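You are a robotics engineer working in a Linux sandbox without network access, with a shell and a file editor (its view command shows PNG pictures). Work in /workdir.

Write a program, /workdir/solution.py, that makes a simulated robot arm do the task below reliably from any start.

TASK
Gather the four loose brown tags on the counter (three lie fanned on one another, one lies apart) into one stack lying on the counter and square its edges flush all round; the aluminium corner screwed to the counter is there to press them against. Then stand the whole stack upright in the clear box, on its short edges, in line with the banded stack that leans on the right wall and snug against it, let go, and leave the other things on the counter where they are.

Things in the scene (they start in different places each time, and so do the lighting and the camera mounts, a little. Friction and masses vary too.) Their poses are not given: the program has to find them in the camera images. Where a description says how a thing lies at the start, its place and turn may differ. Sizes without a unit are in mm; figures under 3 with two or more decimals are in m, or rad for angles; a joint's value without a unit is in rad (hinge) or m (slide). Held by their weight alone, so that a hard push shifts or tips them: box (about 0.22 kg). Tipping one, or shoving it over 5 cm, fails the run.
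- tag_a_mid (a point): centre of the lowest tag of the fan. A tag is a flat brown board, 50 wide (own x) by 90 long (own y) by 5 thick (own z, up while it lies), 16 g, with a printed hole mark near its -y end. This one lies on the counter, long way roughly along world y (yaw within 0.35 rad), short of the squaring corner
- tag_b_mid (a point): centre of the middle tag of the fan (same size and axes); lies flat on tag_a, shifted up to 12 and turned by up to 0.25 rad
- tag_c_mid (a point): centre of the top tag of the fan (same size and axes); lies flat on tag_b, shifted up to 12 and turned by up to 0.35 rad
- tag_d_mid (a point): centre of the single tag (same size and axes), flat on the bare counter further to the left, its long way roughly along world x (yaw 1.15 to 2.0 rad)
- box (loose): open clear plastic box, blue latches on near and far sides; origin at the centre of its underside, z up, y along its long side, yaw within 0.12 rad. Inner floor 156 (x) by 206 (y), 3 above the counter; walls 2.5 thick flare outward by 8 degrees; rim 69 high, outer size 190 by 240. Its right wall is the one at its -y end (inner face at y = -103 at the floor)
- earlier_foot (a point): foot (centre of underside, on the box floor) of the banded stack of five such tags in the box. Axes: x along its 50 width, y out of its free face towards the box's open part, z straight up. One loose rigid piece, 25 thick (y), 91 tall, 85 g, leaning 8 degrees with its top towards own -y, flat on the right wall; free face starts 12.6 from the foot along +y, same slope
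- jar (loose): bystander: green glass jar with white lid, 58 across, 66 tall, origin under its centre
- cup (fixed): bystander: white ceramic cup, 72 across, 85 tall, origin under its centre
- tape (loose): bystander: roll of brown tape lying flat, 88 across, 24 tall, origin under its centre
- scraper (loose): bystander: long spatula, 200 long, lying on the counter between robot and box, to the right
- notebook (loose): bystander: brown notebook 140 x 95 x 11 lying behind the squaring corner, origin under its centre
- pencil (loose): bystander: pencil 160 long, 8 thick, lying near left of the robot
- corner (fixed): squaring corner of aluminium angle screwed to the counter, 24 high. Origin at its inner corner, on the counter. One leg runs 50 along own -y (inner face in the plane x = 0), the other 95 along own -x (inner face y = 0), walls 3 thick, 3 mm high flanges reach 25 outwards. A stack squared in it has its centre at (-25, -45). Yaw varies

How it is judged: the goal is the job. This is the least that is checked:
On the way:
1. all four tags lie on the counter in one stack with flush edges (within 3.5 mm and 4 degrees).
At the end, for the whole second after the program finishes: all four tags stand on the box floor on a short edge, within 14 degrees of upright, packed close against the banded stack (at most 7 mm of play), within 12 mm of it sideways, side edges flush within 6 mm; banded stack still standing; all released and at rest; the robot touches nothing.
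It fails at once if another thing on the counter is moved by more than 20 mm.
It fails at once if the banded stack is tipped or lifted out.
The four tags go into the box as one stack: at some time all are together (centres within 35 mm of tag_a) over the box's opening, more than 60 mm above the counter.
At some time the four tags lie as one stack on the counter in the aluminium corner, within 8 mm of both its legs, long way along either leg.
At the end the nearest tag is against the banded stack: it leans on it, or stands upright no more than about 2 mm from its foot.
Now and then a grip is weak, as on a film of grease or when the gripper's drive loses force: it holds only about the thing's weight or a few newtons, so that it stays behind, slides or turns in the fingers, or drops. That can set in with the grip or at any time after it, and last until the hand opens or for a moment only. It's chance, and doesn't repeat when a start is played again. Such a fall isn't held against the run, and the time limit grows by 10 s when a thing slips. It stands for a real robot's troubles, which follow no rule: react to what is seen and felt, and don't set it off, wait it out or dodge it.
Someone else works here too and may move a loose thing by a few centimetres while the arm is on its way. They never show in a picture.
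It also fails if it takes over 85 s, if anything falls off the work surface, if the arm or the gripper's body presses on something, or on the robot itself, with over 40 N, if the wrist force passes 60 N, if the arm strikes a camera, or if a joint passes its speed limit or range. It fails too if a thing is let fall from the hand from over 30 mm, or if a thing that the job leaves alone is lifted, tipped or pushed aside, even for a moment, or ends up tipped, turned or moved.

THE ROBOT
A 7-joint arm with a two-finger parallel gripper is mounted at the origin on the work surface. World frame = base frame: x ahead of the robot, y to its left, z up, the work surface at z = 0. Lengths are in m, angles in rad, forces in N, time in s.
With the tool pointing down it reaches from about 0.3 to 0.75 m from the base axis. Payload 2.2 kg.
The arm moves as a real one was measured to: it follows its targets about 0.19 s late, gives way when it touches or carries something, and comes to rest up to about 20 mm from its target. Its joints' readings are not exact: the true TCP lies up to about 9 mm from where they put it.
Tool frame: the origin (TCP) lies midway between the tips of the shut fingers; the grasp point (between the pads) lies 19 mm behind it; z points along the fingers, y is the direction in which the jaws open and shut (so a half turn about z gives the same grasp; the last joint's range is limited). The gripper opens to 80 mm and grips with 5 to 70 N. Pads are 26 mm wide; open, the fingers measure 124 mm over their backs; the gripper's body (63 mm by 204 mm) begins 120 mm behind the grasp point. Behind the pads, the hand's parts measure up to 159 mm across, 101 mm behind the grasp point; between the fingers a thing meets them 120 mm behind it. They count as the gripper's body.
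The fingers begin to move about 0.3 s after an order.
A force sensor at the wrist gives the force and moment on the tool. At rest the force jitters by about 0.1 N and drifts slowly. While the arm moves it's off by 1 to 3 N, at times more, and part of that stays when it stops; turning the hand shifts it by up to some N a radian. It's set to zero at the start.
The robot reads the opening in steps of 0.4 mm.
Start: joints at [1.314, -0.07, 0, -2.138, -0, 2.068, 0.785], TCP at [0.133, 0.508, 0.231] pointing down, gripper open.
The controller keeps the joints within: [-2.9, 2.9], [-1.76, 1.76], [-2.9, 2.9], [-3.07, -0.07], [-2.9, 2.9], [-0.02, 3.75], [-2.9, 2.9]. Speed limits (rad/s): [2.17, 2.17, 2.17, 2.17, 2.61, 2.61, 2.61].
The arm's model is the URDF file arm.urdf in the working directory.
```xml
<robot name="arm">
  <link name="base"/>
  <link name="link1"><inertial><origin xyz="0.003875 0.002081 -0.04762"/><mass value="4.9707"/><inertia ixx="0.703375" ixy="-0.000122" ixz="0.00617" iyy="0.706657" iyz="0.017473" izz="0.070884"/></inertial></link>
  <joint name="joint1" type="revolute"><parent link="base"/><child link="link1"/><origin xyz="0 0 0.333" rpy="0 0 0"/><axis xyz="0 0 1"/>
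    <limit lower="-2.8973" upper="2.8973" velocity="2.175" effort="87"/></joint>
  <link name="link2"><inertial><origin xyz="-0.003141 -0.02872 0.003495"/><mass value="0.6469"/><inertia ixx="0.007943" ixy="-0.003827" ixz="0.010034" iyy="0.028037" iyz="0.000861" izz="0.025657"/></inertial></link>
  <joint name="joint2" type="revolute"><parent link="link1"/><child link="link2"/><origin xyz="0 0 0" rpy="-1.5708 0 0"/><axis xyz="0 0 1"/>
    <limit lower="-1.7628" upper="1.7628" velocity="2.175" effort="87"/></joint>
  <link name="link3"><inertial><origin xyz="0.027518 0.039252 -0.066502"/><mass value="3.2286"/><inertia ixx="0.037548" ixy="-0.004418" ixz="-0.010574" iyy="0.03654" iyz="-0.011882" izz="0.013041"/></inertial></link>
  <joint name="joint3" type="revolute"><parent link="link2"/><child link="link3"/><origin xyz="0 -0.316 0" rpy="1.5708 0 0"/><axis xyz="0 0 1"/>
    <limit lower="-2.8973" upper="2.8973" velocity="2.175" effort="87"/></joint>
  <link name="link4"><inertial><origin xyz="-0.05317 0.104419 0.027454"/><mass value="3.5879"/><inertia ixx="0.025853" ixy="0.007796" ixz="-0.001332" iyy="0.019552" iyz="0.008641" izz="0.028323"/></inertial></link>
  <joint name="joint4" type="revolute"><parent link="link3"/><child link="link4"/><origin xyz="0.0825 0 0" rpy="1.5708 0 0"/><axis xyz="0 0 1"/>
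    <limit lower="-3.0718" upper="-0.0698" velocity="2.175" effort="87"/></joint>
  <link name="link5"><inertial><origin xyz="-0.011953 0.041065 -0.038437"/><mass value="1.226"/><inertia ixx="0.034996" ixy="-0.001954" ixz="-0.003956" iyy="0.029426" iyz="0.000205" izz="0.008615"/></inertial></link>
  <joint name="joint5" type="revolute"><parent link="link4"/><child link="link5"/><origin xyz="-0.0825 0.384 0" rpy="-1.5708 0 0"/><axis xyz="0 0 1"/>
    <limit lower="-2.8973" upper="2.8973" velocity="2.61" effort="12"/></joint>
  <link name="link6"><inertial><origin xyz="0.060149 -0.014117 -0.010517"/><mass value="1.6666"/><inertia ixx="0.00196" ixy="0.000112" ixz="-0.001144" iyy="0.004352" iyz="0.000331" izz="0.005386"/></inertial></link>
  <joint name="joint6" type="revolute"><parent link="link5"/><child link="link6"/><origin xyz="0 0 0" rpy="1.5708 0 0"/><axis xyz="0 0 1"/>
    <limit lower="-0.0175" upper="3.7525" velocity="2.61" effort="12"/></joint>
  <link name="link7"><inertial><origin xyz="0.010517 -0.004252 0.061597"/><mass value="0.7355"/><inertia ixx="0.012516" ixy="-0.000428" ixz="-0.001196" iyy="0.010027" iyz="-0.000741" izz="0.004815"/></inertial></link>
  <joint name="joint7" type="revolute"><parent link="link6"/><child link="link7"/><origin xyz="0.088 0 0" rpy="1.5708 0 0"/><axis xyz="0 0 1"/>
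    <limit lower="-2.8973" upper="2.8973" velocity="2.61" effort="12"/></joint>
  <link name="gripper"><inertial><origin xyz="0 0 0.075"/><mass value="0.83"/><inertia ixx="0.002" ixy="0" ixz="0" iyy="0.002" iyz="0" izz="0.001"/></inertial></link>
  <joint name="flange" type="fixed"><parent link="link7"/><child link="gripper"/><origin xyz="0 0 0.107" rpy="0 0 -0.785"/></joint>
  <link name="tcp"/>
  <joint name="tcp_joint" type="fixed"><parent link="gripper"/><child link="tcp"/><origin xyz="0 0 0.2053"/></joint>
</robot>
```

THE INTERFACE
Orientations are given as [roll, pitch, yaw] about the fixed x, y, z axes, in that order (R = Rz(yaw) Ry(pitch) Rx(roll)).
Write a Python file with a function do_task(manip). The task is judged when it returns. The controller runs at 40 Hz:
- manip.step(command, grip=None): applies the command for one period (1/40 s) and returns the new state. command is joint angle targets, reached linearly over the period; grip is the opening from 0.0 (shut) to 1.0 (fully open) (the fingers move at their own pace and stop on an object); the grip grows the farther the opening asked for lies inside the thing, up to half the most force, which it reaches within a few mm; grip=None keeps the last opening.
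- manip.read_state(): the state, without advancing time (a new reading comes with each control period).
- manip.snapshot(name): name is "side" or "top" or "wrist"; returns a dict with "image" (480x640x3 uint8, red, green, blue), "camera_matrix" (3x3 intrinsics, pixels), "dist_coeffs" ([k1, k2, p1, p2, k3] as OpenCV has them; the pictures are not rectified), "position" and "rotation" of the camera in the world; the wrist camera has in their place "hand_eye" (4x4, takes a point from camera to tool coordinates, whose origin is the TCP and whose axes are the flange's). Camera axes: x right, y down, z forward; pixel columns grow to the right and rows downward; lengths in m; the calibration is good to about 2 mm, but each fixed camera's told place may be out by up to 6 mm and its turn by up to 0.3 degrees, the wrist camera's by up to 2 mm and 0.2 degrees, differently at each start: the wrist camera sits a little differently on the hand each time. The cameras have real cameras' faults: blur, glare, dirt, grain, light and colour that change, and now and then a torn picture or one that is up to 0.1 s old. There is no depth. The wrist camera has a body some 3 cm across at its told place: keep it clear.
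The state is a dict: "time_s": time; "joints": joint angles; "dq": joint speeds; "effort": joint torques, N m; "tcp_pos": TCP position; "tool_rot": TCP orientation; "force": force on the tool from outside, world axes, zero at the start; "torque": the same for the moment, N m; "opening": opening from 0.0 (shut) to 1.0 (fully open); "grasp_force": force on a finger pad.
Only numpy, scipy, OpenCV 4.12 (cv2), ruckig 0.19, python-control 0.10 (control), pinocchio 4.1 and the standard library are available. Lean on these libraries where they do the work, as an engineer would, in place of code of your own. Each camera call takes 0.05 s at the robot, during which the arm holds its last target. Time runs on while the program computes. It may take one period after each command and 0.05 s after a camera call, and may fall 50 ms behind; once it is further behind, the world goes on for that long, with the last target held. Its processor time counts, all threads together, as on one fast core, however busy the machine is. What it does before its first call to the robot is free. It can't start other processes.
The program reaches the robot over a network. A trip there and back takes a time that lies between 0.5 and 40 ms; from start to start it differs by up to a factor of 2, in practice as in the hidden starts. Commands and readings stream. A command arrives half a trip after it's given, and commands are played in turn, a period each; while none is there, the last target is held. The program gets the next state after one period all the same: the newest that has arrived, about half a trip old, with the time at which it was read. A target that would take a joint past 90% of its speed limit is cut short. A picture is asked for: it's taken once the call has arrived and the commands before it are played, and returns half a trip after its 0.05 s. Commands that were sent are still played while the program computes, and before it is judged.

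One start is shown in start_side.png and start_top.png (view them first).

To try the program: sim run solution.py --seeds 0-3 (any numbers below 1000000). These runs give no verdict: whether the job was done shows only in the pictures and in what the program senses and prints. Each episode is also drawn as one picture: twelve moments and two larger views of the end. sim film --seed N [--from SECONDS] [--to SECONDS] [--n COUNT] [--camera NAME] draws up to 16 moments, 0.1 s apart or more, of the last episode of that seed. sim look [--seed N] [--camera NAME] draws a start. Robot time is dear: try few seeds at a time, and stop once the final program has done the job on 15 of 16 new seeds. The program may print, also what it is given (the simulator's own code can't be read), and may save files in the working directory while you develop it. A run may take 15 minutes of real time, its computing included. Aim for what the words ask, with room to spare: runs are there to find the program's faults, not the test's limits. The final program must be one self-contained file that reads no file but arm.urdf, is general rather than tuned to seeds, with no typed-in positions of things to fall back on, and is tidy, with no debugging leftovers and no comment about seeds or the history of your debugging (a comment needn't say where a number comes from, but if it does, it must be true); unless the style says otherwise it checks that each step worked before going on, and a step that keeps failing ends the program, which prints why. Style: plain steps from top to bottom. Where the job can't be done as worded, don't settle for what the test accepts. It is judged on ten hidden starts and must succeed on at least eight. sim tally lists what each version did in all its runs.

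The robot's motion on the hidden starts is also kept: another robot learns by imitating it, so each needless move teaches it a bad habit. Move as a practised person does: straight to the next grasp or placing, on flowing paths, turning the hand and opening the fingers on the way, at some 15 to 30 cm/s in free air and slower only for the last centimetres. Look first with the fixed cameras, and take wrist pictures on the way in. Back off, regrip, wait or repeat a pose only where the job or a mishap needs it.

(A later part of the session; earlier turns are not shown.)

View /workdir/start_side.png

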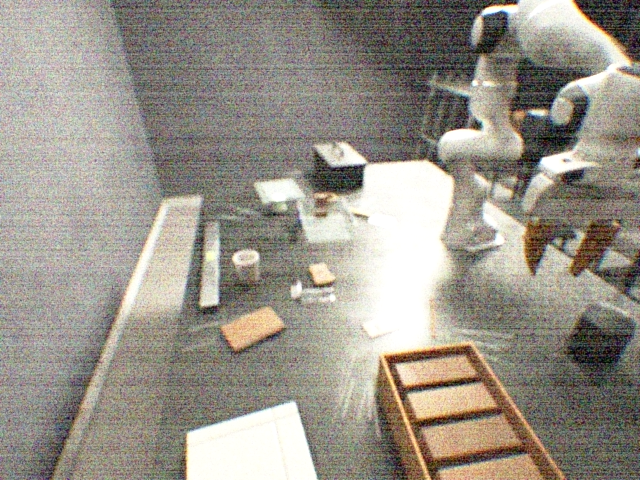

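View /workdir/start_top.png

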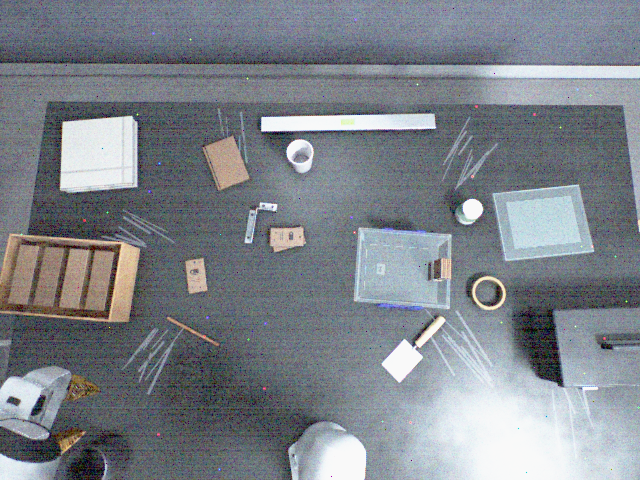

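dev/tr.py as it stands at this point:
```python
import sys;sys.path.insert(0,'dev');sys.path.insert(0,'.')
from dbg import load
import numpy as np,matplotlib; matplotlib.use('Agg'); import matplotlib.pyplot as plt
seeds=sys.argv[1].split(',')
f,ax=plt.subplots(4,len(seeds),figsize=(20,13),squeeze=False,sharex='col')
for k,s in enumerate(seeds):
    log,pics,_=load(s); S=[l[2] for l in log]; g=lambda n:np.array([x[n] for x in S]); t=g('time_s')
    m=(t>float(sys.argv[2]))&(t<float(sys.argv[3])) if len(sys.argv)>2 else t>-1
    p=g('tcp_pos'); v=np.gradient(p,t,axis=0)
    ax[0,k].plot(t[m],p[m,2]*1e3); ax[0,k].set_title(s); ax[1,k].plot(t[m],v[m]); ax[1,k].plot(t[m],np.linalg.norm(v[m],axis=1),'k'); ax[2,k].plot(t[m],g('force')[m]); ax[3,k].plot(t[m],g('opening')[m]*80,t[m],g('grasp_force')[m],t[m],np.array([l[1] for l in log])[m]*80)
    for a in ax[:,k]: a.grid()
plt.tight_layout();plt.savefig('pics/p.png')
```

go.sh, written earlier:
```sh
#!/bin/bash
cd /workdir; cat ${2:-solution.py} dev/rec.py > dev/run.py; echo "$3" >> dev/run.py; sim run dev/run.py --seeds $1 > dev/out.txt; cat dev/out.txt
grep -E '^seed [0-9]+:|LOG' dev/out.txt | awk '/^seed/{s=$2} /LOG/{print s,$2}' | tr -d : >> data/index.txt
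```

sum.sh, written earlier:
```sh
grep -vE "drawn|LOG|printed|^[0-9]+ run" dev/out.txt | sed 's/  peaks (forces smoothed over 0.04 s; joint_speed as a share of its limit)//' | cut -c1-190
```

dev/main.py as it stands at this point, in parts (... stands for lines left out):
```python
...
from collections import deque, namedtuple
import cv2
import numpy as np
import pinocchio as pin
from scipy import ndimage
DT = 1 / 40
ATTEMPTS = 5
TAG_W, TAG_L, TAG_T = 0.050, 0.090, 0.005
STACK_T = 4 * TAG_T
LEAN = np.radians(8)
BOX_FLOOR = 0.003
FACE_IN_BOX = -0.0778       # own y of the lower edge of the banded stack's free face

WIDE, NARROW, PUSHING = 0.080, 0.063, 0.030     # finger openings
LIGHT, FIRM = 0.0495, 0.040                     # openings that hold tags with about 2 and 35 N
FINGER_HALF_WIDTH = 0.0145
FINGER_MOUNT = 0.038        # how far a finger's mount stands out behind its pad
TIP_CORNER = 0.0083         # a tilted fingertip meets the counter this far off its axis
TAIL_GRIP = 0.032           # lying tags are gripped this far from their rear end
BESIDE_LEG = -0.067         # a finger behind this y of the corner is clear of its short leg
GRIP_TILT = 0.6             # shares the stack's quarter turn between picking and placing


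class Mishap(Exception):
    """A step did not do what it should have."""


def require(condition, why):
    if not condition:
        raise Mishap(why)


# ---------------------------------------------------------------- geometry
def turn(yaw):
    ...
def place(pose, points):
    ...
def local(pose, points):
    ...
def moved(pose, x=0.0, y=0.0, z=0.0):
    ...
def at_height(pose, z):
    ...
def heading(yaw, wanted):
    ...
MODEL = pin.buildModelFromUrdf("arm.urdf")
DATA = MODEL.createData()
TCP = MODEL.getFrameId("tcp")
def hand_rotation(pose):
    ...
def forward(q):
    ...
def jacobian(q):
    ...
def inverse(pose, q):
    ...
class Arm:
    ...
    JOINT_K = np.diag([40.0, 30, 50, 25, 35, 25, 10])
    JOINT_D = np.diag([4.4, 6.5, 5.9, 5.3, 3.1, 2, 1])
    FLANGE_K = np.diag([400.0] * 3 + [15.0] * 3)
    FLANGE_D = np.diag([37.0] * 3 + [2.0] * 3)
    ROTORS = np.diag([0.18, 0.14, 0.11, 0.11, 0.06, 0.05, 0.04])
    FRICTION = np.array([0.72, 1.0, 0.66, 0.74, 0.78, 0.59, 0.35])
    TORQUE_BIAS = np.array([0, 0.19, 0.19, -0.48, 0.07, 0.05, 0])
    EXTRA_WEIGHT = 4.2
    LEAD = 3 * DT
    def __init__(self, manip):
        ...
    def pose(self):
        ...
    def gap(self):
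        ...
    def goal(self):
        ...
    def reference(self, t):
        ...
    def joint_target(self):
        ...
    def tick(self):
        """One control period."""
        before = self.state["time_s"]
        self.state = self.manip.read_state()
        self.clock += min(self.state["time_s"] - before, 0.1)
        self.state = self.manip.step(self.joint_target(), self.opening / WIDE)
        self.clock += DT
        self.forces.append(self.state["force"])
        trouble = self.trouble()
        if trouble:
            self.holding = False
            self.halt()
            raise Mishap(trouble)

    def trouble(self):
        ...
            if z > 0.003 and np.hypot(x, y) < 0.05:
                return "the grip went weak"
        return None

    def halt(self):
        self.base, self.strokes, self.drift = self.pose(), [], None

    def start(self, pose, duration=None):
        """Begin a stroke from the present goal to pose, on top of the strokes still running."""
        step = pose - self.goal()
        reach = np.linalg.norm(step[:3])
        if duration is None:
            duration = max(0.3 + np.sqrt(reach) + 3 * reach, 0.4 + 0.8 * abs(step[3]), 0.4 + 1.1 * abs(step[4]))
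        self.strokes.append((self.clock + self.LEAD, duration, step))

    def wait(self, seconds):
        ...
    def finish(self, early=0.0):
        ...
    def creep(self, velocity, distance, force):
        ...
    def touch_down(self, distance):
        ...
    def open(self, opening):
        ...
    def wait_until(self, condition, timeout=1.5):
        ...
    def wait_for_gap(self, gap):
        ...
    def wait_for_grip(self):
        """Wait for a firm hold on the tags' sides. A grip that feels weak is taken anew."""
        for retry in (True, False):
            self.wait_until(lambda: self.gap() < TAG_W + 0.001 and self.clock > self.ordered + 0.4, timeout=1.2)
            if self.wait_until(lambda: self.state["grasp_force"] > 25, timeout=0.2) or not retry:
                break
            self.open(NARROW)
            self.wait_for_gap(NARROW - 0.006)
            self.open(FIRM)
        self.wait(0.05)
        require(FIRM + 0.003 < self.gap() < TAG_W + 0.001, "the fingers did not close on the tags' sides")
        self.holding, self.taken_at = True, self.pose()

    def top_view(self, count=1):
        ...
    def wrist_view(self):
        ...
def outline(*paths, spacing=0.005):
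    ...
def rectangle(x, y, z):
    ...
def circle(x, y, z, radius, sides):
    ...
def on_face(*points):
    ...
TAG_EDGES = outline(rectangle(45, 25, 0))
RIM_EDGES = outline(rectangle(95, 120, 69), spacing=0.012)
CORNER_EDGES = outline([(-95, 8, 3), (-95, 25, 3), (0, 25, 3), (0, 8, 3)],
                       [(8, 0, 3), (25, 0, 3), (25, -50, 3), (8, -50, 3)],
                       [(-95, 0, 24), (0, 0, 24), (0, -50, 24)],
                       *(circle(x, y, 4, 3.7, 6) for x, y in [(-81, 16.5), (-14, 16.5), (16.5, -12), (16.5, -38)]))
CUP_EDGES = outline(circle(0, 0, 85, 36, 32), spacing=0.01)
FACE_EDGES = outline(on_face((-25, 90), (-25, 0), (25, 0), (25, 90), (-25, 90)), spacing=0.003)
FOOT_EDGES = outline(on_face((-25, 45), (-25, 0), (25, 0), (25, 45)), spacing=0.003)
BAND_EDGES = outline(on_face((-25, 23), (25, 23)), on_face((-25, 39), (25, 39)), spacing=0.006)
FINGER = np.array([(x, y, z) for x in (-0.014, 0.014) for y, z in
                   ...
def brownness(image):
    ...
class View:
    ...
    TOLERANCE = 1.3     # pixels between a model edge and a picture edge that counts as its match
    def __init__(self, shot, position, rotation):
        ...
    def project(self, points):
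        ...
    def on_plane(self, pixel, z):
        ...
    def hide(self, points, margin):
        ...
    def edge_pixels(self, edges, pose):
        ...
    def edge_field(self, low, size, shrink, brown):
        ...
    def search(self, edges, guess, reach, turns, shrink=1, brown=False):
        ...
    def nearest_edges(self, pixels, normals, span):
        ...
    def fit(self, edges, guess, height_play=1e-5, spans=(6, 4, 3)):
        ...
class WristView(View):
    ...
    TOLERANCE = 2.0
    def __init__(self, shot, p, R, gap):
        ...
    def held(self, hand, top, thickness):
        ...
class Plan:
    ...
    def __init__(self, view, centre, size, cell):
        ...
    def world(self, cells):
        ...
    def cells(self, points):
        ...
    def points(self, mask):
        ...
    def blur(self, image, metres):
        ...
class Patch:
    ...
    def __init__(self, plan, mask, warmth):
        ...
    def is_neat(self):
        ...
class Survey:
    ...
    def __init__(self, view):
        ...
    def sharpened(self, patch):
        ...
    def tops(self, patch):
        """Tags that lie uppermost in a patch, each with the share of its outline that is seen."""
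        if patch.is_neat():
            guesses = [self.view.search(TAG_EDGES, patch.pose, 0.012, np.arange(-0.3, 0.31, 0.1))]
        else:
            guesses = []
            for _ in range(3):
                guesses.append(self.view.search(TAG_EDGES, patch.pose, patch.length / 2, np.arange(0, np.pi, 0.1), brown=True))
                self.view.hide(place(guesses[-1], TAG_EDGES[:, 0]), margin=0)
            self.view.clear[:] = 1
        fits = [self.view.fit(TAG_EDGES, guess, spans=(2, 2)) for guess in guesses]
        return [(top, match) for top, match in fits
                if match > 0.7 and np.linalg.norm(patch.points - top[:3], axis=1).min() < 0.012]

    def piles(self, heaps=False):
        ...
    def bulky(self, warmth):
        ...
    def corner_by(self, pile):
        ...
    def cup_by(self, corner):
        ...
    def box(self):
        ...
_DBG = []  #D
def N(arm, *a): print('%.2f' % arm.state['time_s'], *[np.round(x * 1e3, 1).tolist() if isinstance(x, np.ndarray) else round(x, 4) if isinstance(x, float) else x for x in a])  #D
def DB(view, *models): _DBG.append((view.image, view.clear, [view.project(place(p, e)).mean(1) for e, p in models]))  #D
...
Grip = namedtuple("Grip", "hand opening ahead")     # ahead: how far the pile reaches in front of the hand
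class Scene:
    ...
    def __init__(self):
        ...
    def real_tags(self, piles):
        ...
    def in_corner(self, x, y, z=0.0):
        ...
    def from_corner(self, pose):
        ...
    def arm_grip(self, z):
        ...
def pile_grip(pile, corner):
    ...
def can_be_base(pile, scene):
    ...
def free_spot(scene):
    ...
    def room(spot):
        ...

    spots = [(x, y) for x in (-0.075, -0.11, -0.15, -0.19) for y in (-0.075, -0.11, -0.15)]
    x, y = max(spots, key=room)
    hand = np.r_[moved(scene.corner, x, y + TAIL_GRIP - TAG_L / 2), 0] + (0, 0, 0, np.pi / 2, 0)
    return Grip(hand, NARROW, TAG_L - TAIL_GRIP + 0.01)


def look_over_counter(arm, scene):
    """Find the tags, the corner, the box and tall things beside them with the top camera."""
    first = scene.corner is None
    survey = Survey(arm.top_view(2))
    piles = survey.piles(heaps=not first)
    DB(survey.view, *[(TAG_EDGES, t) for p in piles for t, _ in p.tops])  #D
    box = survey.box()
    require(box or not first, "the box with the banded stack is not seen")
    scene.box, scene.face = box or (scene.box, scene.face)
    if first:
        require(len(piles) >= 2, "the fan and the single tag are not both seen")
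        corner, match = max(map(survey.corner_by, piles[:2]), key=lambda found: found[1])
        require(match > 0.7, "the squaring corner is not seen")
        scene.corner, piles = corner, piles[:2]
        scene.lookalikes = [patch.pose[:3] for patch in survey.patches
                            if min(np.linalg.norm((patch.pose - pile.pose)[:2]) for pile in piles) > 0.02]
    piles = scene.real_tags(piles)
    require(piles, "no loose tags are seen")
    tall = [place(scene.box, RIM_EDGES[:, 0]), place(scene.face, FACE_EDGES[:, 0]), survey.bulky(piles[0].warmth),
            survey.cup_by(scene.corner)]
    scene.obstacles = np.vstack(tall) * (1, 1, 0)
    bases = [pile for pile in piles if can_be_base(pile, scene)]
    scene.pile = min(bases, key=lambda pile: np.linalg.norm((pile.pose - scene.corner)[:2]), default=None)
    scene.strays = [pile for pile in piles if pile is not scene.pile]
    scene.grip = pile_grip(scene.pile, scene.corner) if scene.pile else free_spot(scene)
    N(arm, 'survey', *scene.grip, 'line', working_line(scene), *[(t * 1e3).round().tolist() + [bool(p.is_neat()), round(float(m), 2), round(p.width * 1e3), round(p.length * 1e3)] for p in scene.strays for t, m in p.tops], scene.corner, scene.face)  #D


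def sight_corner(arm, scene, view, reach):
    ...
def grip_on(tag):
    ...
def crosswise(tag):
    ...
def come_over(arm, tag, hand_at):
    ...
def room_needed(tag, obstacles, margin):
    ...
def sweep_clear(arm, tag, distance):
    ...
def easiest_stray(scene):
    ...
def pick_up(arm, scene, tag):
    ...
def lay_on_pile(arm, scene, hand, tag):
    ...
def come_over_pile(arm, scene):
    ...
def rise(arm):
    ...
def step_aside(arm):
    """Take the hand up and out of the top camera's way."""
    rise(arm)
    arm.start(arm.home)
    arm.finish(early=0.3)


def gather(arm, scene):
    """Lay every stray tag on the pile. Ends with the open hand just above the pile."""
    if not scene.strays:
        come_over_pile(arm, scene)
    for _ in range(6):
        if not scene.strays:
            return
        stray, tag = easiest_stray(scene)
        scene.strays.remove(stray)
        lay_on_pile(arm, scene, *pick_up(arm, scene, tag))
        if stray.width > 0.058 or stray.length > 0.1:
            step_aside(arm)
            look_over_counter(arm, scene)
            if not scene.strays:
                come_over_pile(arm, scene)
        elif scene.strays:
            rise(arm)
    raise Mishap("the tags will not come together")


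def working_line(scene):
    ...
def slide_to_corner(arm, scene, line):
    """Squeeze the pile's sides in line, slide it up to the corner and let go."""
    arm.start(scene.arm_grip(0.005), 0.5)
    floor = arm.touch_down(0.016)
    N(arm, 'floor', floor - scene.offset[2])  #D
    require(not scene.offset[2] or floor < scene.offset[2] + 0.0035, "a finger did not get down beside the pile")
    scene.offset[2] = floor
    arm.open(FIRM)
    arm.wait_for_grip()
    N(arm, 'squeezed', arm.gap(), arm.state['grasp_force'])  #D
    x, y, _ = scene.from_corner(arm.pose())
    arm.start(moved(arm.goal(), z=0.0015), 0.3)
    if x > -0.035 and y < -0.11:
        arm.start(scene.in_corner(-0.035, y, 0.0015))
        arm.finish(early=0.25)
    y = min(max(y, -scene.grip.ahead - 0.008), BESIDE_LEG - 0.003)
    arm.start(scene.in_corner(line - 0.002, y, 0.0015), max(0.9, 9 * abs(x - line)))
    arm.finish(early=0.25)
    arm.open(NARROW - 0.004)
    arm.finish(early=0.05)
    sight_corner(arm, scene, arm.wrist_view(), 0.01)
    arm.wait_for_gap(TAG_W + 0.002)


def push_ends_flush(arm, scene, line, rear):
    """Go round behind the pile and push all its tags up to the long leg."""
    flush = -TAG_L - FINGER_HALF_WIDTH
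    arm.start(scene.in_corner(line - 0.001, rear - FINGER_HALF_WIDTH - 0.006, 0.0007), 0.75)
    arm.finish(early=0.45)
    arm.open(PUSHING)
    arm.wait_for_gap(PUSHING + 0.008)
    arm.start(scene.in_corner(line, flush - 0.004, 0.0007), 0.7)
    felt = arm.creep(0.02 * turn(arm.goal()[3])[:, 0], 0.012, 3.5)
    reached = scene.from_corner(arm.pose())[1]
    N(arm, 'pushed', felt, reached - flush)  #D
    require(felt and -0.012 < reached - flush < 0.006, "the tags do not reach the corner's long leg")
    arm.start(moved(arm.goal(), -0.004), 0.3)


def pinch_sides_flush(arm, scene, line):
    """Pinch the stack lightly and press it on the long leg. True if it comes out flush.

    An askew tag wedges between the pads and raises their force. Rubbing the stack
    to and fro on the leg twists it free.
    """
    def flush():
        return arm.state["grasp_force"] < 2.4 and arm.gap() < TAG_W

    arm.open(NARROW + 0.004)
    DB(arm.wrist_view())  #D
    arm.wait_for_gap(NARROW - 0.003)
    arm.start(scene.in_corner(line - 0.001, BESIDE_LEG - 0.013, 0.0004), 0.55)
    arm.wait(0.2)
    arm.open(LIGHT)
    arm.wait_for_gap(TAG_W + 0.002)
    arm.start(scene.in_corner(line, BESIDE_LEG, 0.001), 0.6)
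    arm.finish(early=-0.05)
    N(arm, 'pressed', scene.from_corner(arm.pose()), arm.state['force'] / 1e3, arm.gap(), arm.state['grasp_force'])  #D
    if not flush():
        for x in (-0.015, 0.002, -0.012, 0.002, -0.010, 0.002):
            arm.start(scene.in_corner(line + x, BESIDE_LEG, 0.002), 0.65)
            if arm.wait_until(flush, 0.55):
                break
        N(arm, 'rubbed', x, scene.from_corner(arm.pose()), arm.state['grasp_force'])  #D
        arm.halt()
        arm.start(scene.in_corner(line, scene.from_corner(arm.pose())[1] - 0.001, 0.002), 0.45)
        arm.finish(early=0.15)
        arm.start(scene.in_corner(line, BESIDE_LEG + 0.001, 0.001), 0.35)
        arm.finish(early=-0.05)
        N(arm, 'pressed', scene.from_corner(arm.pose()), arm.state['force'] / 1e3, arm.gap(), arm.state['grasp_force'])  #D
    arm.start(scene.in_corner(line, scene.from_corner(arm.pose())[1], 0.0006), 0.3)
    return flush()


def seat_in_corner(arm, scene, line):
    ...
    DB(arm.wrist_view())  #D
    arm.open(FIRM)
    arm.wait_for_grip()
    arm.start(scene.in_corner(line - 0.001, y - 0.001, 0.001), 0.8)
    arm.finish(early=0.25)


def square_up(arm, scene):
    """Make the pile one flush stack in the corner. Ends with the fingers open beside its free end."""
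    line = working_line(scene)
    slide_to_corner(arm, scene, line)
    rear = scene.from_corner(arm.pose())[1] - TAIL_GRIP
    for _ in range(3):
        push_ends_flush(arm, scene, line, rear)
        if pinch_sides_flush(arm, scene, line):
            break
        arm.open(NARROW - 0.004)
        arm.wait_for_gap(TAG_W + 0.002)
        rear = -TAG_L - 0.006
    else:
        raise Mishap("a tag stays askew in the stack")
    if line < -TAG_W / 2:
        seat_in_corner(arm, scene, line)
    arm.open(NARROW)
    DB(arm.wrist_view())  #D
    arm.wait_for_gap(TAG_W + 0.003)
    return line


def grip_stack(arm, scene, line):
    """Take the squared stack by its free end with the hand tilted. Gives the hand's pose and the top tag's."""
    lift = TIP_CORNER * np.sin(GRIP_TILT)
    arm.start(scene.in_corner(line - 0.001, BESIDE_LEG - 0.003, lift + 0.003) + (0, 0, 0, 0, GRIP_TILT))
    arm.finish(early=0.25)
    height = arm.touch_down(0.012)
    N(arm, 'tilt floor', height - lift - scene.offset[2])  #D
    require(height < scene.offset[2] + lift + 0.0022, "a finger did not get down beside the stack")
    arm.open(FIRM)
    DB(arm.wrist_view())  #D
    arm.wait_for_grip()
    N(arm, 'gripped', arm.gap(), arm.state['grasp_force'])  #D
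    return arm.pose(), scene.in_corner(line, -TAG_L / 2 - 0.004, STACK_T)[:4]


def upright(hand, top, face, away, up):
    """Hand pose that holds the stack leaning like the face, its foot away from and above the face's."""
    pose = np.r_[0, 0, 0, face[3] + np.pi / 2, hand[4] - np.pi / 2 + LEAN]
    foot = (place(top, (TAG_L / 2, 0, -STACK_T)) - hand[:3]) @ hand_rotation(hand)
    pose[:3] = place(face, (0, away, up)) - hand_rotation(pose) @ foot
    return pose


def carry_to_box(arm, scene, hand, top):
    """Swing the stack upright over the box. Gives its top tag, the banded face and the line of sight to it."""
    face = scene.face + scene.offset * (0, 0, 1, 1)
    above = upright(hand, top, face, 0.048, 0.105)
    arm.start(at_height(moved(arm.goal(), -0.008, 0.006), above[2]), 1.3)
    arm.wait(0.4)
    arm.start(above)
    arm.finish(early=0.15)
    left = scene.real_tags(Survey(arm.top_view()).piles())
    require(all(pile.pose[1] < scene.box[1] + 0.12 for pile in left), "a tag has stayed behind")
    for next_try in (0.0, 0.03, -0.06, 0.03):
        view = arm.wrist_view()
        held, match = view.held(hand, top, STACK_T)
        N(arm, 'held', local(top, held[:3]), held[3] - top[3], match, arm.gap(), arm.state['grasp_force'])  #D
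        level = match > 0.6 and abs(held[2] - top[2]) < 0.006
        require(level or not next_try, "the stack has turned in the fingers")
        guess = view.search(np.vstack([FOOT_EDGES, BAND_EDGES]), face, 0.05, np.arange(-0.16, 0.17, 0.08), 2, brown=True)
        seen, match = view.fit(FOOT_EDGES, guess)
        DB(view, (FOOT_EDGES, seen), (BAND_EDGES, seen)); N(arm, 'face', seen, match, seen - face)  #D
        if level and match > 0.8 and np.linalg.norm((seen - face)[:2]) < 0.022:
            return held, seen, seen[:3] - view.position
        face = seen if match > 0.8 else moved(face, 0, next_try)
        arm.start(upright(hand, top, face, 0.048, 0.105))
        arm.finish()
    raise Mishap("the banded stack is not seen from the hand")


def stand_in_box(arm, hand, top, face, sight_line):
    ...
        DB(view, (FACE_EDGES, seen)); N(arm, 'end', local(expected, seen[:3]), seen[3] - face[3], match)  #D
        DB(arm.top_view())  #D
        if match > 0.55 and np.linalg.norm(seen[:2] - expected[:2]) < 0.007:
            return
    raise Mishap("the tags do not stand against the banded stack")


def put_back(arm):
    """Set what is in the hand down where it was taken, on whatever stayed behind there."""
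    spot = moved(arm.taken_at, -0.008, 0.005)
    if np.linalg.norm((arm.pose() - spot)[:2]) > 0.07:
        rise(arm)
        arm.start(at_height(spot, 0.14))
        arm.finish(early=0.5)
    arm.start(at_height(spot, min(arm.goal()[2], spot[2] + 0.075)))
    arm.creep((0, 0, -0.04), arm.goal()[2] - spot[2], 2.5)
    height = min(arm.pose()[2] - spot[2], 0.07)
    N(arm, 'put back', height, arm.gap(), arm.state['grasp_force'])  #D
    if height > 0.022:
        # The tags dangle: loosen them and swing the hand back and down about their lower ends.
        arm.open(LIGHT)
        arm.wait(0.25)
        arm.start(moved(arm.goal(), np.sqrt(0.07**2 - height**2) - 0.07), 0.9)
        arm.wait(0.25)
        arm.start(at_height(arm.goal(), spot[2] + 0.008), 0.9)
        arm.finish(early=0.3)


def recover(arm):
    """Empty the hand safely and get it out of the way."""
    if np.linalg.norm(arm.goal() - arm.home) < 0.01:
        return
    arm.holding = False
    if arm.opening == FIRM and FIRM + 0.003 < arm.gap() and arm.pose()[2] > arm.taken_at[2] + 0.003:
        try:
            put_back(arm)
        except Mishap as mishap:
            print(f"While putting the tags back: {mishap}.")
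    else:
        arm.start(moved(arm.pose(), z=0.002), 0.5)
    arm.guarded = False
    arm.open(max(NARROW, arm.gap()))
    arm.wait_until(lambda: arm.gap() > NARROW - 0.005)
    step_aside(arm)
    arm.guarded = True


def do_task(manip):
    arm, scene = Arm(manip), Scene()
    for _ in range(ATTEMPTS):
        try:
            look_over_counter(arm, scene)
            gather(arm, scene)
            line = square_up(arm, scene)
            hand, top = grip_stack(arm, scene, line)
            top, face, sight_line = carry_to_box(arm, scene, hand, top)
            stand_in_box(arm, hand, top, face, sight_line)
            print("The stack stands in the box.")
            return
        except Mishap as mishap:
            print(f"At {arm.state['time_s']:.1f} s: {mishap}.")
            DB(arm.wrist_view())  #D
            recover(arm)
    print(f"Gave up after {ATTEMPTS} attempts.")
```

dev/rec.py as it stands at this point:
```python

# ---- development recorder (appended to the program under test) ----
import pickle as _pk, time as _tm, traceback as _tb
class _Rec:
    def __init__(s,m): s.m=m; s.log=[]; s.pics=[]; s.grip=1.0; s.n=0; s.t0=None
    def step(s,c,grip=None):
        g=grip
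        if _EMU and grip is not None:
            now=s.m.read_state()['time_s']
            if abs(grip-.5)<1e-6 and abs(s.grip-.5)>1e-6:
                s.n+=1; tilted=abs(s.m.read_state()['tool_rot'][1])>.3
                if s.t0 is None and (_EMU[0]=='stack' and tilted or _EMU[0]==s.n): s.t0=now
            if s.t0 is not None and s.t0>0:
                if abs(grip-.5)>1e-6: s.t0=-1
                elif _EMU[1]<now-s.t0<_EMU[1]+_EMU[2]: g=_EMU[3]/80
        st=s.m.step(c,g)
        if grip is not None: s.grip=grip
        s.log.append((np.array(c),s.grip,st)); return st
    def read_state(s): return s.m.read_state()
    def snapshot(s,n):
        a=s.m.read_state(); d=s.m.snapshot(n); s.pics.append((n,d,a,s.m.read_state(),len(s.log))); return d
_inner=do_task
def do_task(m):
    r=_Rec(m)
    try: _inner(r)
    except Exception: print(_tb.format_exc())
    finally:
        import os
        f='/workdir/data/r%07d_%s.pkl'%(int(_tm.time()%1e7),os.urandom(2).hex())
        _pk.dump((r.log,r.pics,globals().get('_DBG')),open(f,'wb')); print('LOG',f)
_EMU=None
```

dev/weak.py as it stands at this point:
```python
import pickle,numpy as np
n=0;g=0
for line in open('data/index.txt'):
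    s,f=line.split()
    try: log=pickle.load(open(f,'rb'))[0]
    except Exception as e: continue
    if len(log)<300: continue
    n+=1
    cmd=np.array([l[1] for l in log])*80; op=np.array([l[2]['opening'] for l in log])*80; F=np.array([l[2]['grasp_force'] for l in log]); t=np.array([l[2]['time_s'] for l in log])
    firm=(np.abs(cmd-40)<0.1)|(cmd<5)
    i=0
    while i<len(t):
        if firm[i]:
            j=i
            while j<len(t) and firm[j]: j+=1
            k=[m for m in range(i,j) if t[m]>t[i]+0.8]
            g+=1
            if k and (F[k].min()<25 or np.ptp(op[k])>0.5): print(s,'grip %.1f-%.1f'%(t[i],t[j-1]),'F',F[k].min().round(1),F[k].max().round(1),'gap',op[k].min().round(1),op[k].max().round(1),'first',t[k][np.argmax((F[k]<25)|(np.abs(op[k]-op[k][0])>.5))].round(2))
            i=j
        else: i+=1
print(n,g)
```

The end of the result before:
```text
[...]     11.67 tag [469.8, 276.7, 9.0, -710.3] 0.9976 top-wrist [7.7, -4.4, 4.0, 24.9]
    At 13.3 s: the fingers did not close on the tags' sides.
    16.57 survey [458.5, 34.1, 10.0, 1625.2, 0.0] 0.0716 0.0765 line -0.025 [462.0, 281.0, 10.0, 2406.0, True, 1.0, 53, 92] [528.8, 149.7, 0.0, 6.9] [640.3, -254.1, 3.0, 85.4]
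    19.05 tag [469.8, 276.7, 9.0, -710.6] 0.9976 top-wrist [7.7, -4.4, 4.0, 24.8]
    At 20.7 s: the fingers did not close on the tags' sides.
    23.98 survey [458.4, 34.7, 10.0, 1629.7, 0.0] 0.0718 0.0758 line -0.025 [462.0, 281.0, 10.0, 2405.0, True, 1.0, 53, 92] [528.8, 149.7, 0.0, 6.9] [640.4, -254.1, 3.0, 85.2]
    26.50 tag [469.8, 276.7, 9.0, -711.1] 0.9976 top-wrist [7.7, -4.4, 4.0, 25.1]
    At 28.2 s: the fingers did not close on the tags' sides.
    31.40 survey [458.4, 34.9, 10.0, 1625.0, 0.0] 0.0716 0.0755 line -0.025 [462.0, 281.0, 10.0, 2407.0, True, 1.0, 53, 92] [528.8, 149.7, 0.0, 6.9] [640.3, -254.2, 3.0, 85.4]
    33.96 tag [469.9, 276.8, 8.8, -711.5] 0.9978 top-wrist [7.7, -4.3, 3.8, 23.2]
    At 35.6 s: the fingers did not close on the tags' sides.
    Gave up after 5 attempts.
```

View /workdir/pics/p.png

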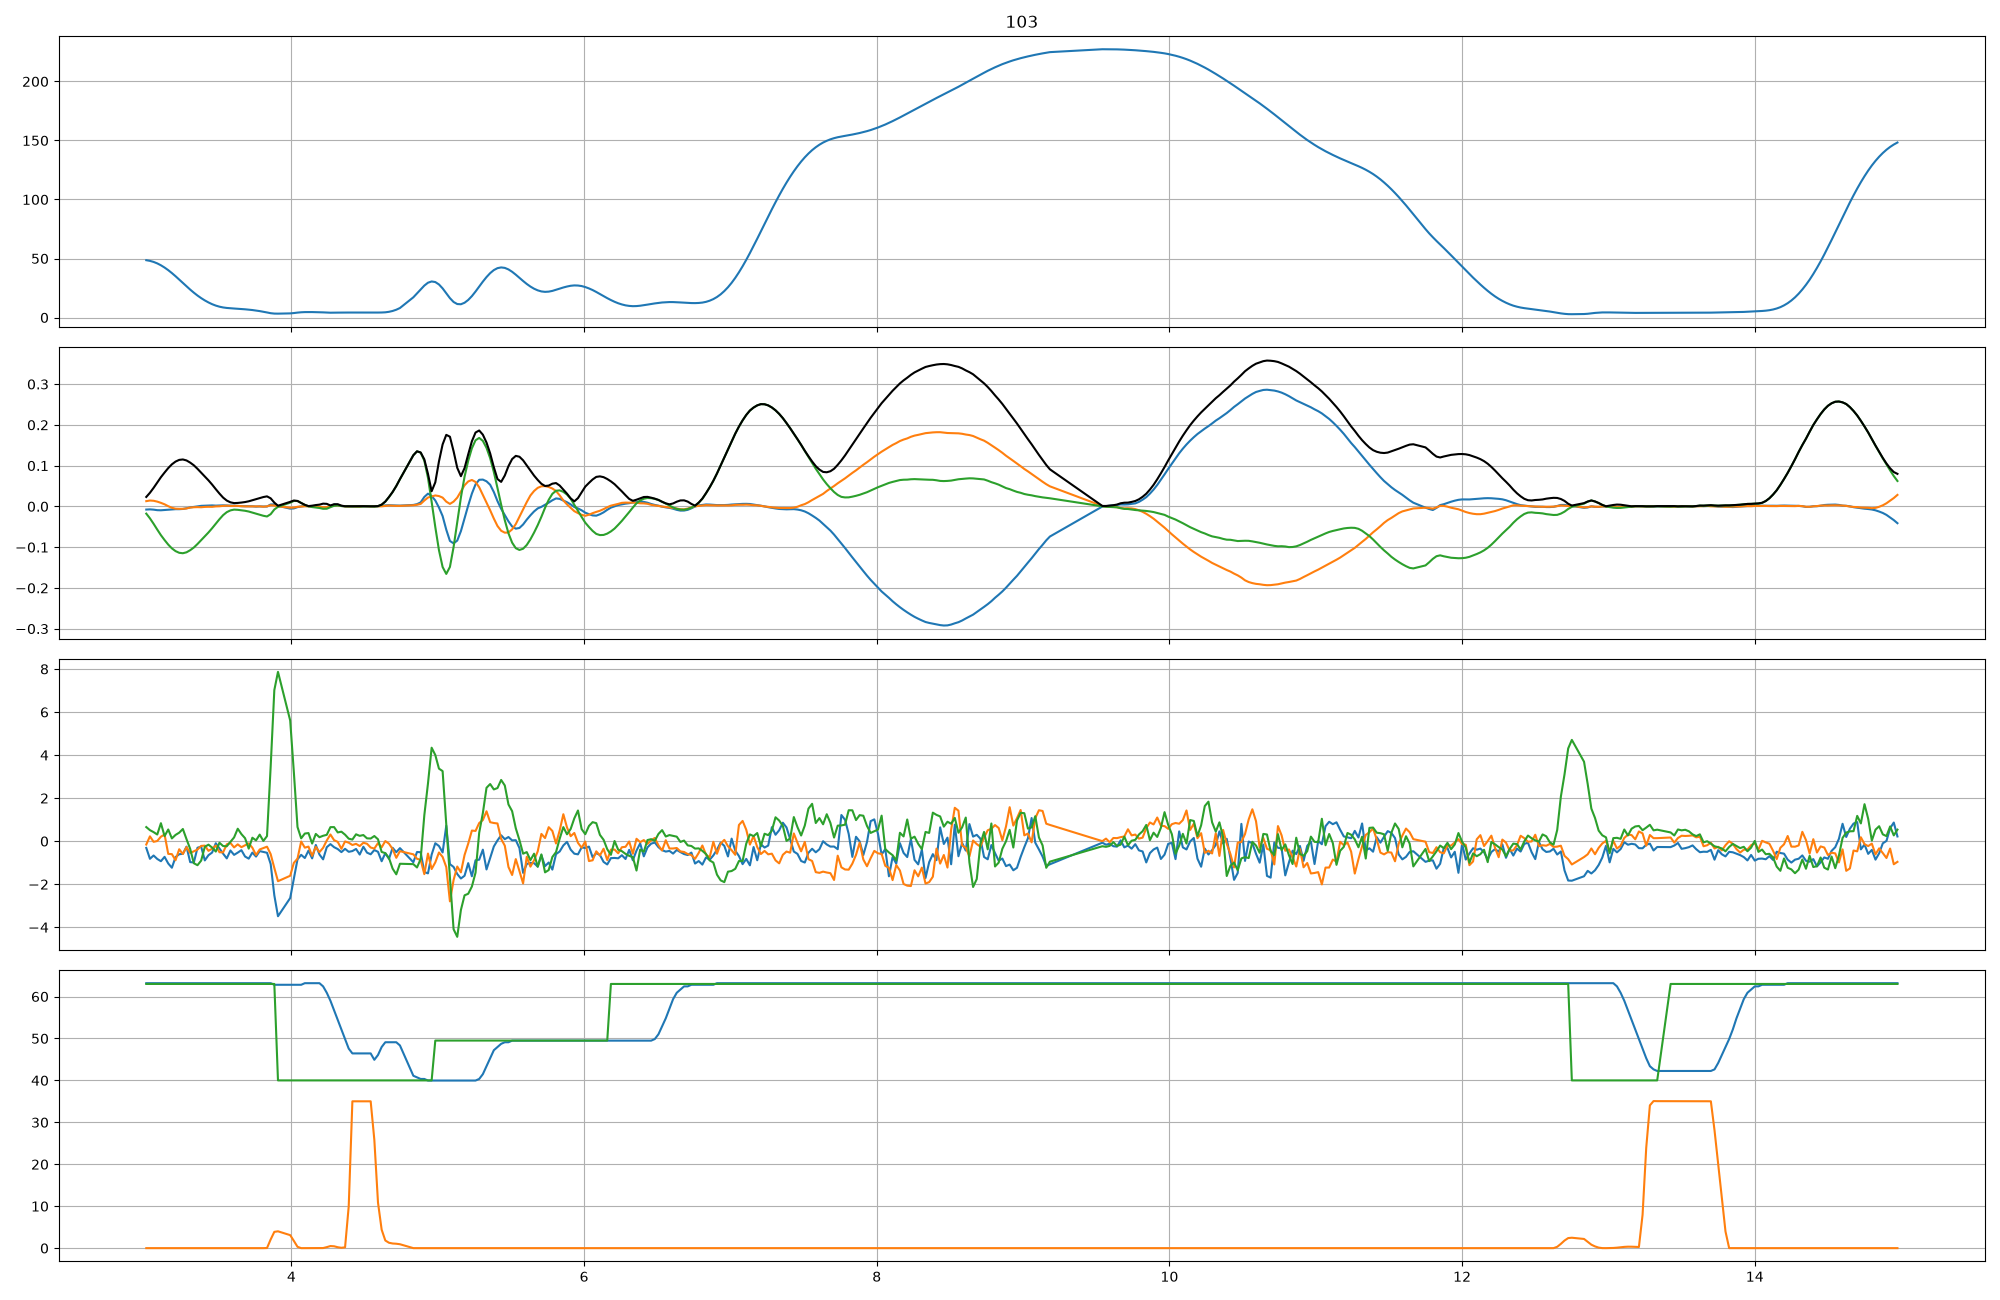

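```bash
cd /workdir && cat > dev/e3.py <<'EOF'
exec(open('dev/ed.py').read())
rep('''LIGHT, FIRM = 0.0495, 0.040                     # openings that hold tags with about 2 and 35 N''',
'''LIGHT, FIRM = 0.0495, 0.034                     # openings that hold tags with about 2 and 35 N
EMPTY = 0.038               # fingers closer than this hold no tag''')
rep('''def require(condition''','''class Slip(Mishap):
    """A grip failed while the hand was still over the place where it was taken."""


def require(condition''')
between('''        trouble = self.trouble()''','''    def start(self''','''        self.watch()

    def watch(self):
        """Stop at a knock, an emptied hand, or a grip that weakens while its load can be put straight back."""
        if self.guarded and np.linalg.norm(self.state["force"]) > 22:
            self.halt()
            raise Mishap("the hand ran into something")
        if self.holding:
            near = np.linalg.norm((self.pose() - self.taken_at)[:2]) < 0.05
            lifting = near and self.goal()[2] > self.taken_at[2] + 0.03
            if self.gap() < EMPTY or lifting and self.state["grasp_force"] < 12:
                self.holding = False
                self.brake()
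                raise Slip("the grip slipped on lifting") if lifting else Mishap("the fingers lost what they held")

    def halt(self):
        """Drop the path and stay where the hand is."""
        self.base, self.strokes, self.drift = self.pose(), [], None

    def brake(self):
        """Drop the path and come smoothly to rest, as in the second half of a stroke."""
        now, duration = self.clock + self.LEAD, 0.5
        here = self.reference(now)
        step = (here - self.reference(now - DT)) / DT * duration / 1.875
        self.base, self.strokes, self.drift = here - step / 2, [(now - duration / 2, duration, step)], None

''')
rep("require(FIRM + 0.003 < self.gap() < TAG_W + 0.001","require(EMPTY < self.gap() < TAG_W + 0.001")
rep('''        return [(top, match) for top, match in fits
                if match > 0.7 and np.linalg.norm(patch.points - top[:3], axis=1).min() < 0.012]
''','''        enough = max(0.7, max(match for _, match in fits) - 0.12)
        return [(top, match) for top, match in fits
                if match > enough and np.linalg.norm(patch.points - top[:3], axis=1).min() < 0.012]
''')
# put_back moves up, before gather
i=s.index('def put_back(arm):'); j=s.index('def do_task(')
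s=s[:i]+'''def recover(arm):
    """Empty the hand safely and get it out of the way."""
    if np.linalg.norm(arm.goal() - arm.home) > 0.01:
        try:
            let_go(arm)
        except Mishap as mishap:
            print(f"While letting go: {mishap}.")
            arm.open(NARROW)
        arm.guarded = False
        step_aside(arm)
        arm.guarded = True


'''+s[j:]
rep('''def gather(arm, scene):''','''def put_back(arm):
    """Set what is in the hand down where it was taken, on whatever stayed behind there."""
    spot = moved(arm.taken_at, -0.006, 0.004)
    if np.linalg.norm((arm.pose() - spot)[:2]) > 0.09:
        rise(arm)
        arm.start(at_height(spot, 0.14))
        arm.finish(early=0.5)
    arm.start(at_height(spot, min(arm.goal()[2], spot[2] + 0.075)))
    arm.creep((0, 0, -0.04), arm.goal()[2] - spot[2] - 0.003, 2.5)
    height = min(arm.pose()[2] - spot[2], 0.07)
    N(arm, 'put back', height, arm.gap(), arm.state['grasp_force'])  #D
    if height > 0.022:
        # The tags dangle: loosen them and swing the hand back and down about their lower ends.
        arm.open(LIGHT)
        arm.wait(0.25)
        arm.start(moved(arm.goal(), np.sqrt(0.07**2 - height**2) - 0.07), 0.9)
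        arm.wait(0.25)
        arm.start(at_height(arm.goal(), spot[2] + 0.008), 0.9)
        arm.finish(early=0.3)


def let_go(arm):
    """Open the hand after a mishap without dropping anything."""
    arm.holding = False
    arm.start(moved(arm.goal(), z=0.001), 0.3)
    arm.finish()
    if arm.opening == FIRM and arm.gap() > EMPTY + 0.002 and arm.pose()[2] > arm.taken_at[2] + 0.008:
        put_back(arm)
    arm.open(max(NARROW, arm.gap()))
    arm.wait_until(lambda: arm.gap() > NARROW - 0.005)


def gather(arm, scene):''')
rep('''        scene.strays.remove(stray)
        lay_on_pile(arm, scene, *pick_up(arm, scene, tag))
''','''        try:
            lay_on_pile(arm, scene, *pick_up(arm, scene, tag))
        except Slip as slip:
            report(arm, slip)
            let_go(arm)
            stray.tops = [(moved(arm.taken_at, TAG_L / 2 - TAIL_GRIP)[:4], 1.0)]
            continue
        scene.strays.remove(stray)
''')
rep('''    arm.start(arm.home)
    arm.finish(early=0.3)
''','''    arm.start(arm.home)
    arm.finish(early=0.1)
''')
rep('''def look_over_counter(''','''def report(arm, mishap):
    print(f"At {arm.state['time_s']:.1f} s: {mishap}.")


def look_over_counter(''')
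rep('''            print(f"At {arm.state['time_s']:.1f} s: {mishap}.")
''','''            report(arm, mishap)
''')
rep('''            print(f"While letting go: {mishap}.")''','''            report(arm, mishap)''')
between('''def square_up(''','''def grip_stack(''','''def square_up(arm, scene, line, rear):
    """Make the pile one flush stack in the corner. Ends with the fingers open beside its free end."""
    for _ in range(3):
        push_ends_flush(arm, scene, line, rear)
        if pinch_sides_flush(arm, scene, line):
            break
        arm.open(NARROW - 0.004)
        arm.wait_for_gap(TAG_W + 0.002)
        rear = -TAG_L - 0.006
    else:
        raise Mishap("a tag stays askew in the stack")
    if line < -TAG_W / 2:
        seat_in_corner(arm, scene, line)
    arm.open(NARROW)
    DB(arm.wrist_view())  #D
    arm.wait_for_gap(TAG_W + 0.003)


''')
rep('''    arm.wait_for_gap(TAG_W + 0.002)


def push_ends_flush''','''    arm.wait_for_gap(TAG_W + 0.002)
    return scene.from_corner(arm.pose())[1] - TAIL_GRIP


def push_ends_flush''')
rep('''slide it up to the corner and let go."""''','''slide it up to the corner and let go. Gives the y of its rear."""''')
rep('''def upright(hand''','''def square_and_lift(arm, scene):
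    """Square the pile and start lifting it; a stack that slips is squared again. Gives what grip_stack does."""
    line = working_line(scene)
    rear = slide_to_corner(arm, scene, line)
    for _ in range(3):
        square_up(arm, scene, line, rear)
        hand, top = grip_stack(arm, scene, line)
        try:
            arm.start(moved(arm.goal(), -0.008, 0.006, 0.17), 1.3)
            arm.wait(0.4)
            return hand, top
        except Slip as slip:
            report(arm, slip)
            let_go(arm)
            rear = -TAG_L - 0.018
    raise Mishap("the stack keeps slipping")


def upright(hand''')
rep('''    above = upright(hand, top, face, 0.048, 0.105)
    arm.start(at_height(moved(arm.goal(), -0.008, 0.006), above[2]), 1.3)
    arm.wait(0.4)
    arm.start(above)
''','''    arm.start(upright(hand, top, face, 0.048, 0.105))
''')
rep('''            line = square_up(arm, scene)
            hand, top = grip_stack(arm, scene, line)
''','''            hand, top = square_and_lift(arm, scene)
''')
rep('''rear - FINGER_HALF_WIDTH - 0.006, 0.0007), 0.75)
    arm.finish(early=0.45)''','''rear - FINGER_HALF_WIDTH - 0.006, 0.0007), 0.75 + arm.goal()[4] / 2)
    arm.finish(early=0.45)''')
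save()
r=open('dev/rec.py').read().replace("grip-.5","grip-.425"); open('dev/rec.py','w').write(r)
EOF
python3 dev/e3.py; sed -i 's/np.abs(cmd-40)<0.1)/np.abs(cmd-40)<0.1)|(np.abs(cmd-34)<0.1)/' dev/weak.py
F='seed|: \{|pressed|rubbed|pushed|At |end|stands|Trace|Error|put back|survey|Gave|File|held'
dev/go.sh 103 dev/main.py "_EMU=(1,0.42,9,49.95)" >/dev/null; bash dev/sum.sh | grep -E "$F";  dev/go.sh 101 dev/main.py "_EMU=('stack',0.45,0.25,49.95)" >/dev/null; bash dev/sum.sh | grep -E "$F"; python3 dev/tr.py 103,101
```

View /workdir/pics/p.png

```text
seed 103: ran (29.76 s, 0.07 s of it while the program computed)
: {'wrist_N': 11.04, 'joint_speed': 0.8}; upsets: ['tag_d was moved 18 mm at 1.4 s']
    0.00 survey [458.5, 34.4, 10.0, 1618.6, 0.0] 0.0714 0.0764 line -0.025 [463.0, 300.0, 10.0, 2392.0, True, 1.0, 53, 92] [528.8, 149.7, 0.0, 6.9] [640.6, -254.1, 3.0, 85.2]
    At 4.7 s: the grip slipped on lifting.
    5.79 put back 0.0034 0.0499 3.0137
    11.02 held [-0.6, -5.6, 0.0] -0.0077 0.6903
    16.67 pushed True -0.0015
    18.77 pressed [-27.1, -76.2, 0.2] [-3.1, -10.1, 1.7] 0.0495 6.363
    19.75 rubbed 0.002 [-34.5, -69.6, 1.4] 2.322
    20.60 pressed [-25.5, -68.3, 0.3] [-0.8, -2.6, -0.0] 0.0495 1.7885
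    25.18 held [-1.6, 1.0, 0.9] 0.007 0.8598 0.0476 34.9853
    28.34 end [1.0, 0.1, -0.0] 0.053 0.9865
    The stack stands in the box.
seed 101: ran (33.14 s, 0.14 s of it while the program computed)
: {'wrist_N': 8.06, 'joint_speed': 0.79}
    0.00 survey [553.6, 185.9, 10.0, 1845.1, 0.0] 0.0764 0.0665 line -0.025 [580.0, 406.0, 10.0, -2772.0, True, 0.99, 52, 92] [610.1, 294.3, -0.0, 79.7] [522.6, -249.4, 3.0, 22.2]
    5.97 held [-1.5, 0.5, -0.2] 0.0091 0.9848
    11.96 pushed True -0.0015
    14.07 pressed [-28.0, -75.4, 0.1] [-2.3, -8.3, 0.7] 0.0495 4.8016
    14.52 rubbed -0.015 [-30.7, -70.0, 0.6] 2.3262
    15.37 pressed [-25.5, -68.8, 0.7] [-0.6, -2.4, -0.1] 0.0495 1.5957
    At 18.0 s: the grip slipped on lifting.
    21.41 pushed True 0.0019
    23.52 pressed [-26.0, -67.3, 0.8] [-0.7, -2.5, -0.1] 0.0495 1.7619
    28.46 held [-2.0, 1.1, 0.8] 0.0069 0.8341 0.0476 34.9562
    31.68 end [-0.1, 0.2, -0.0] 0.0678 0.9644
    The stack stands in the box.
```

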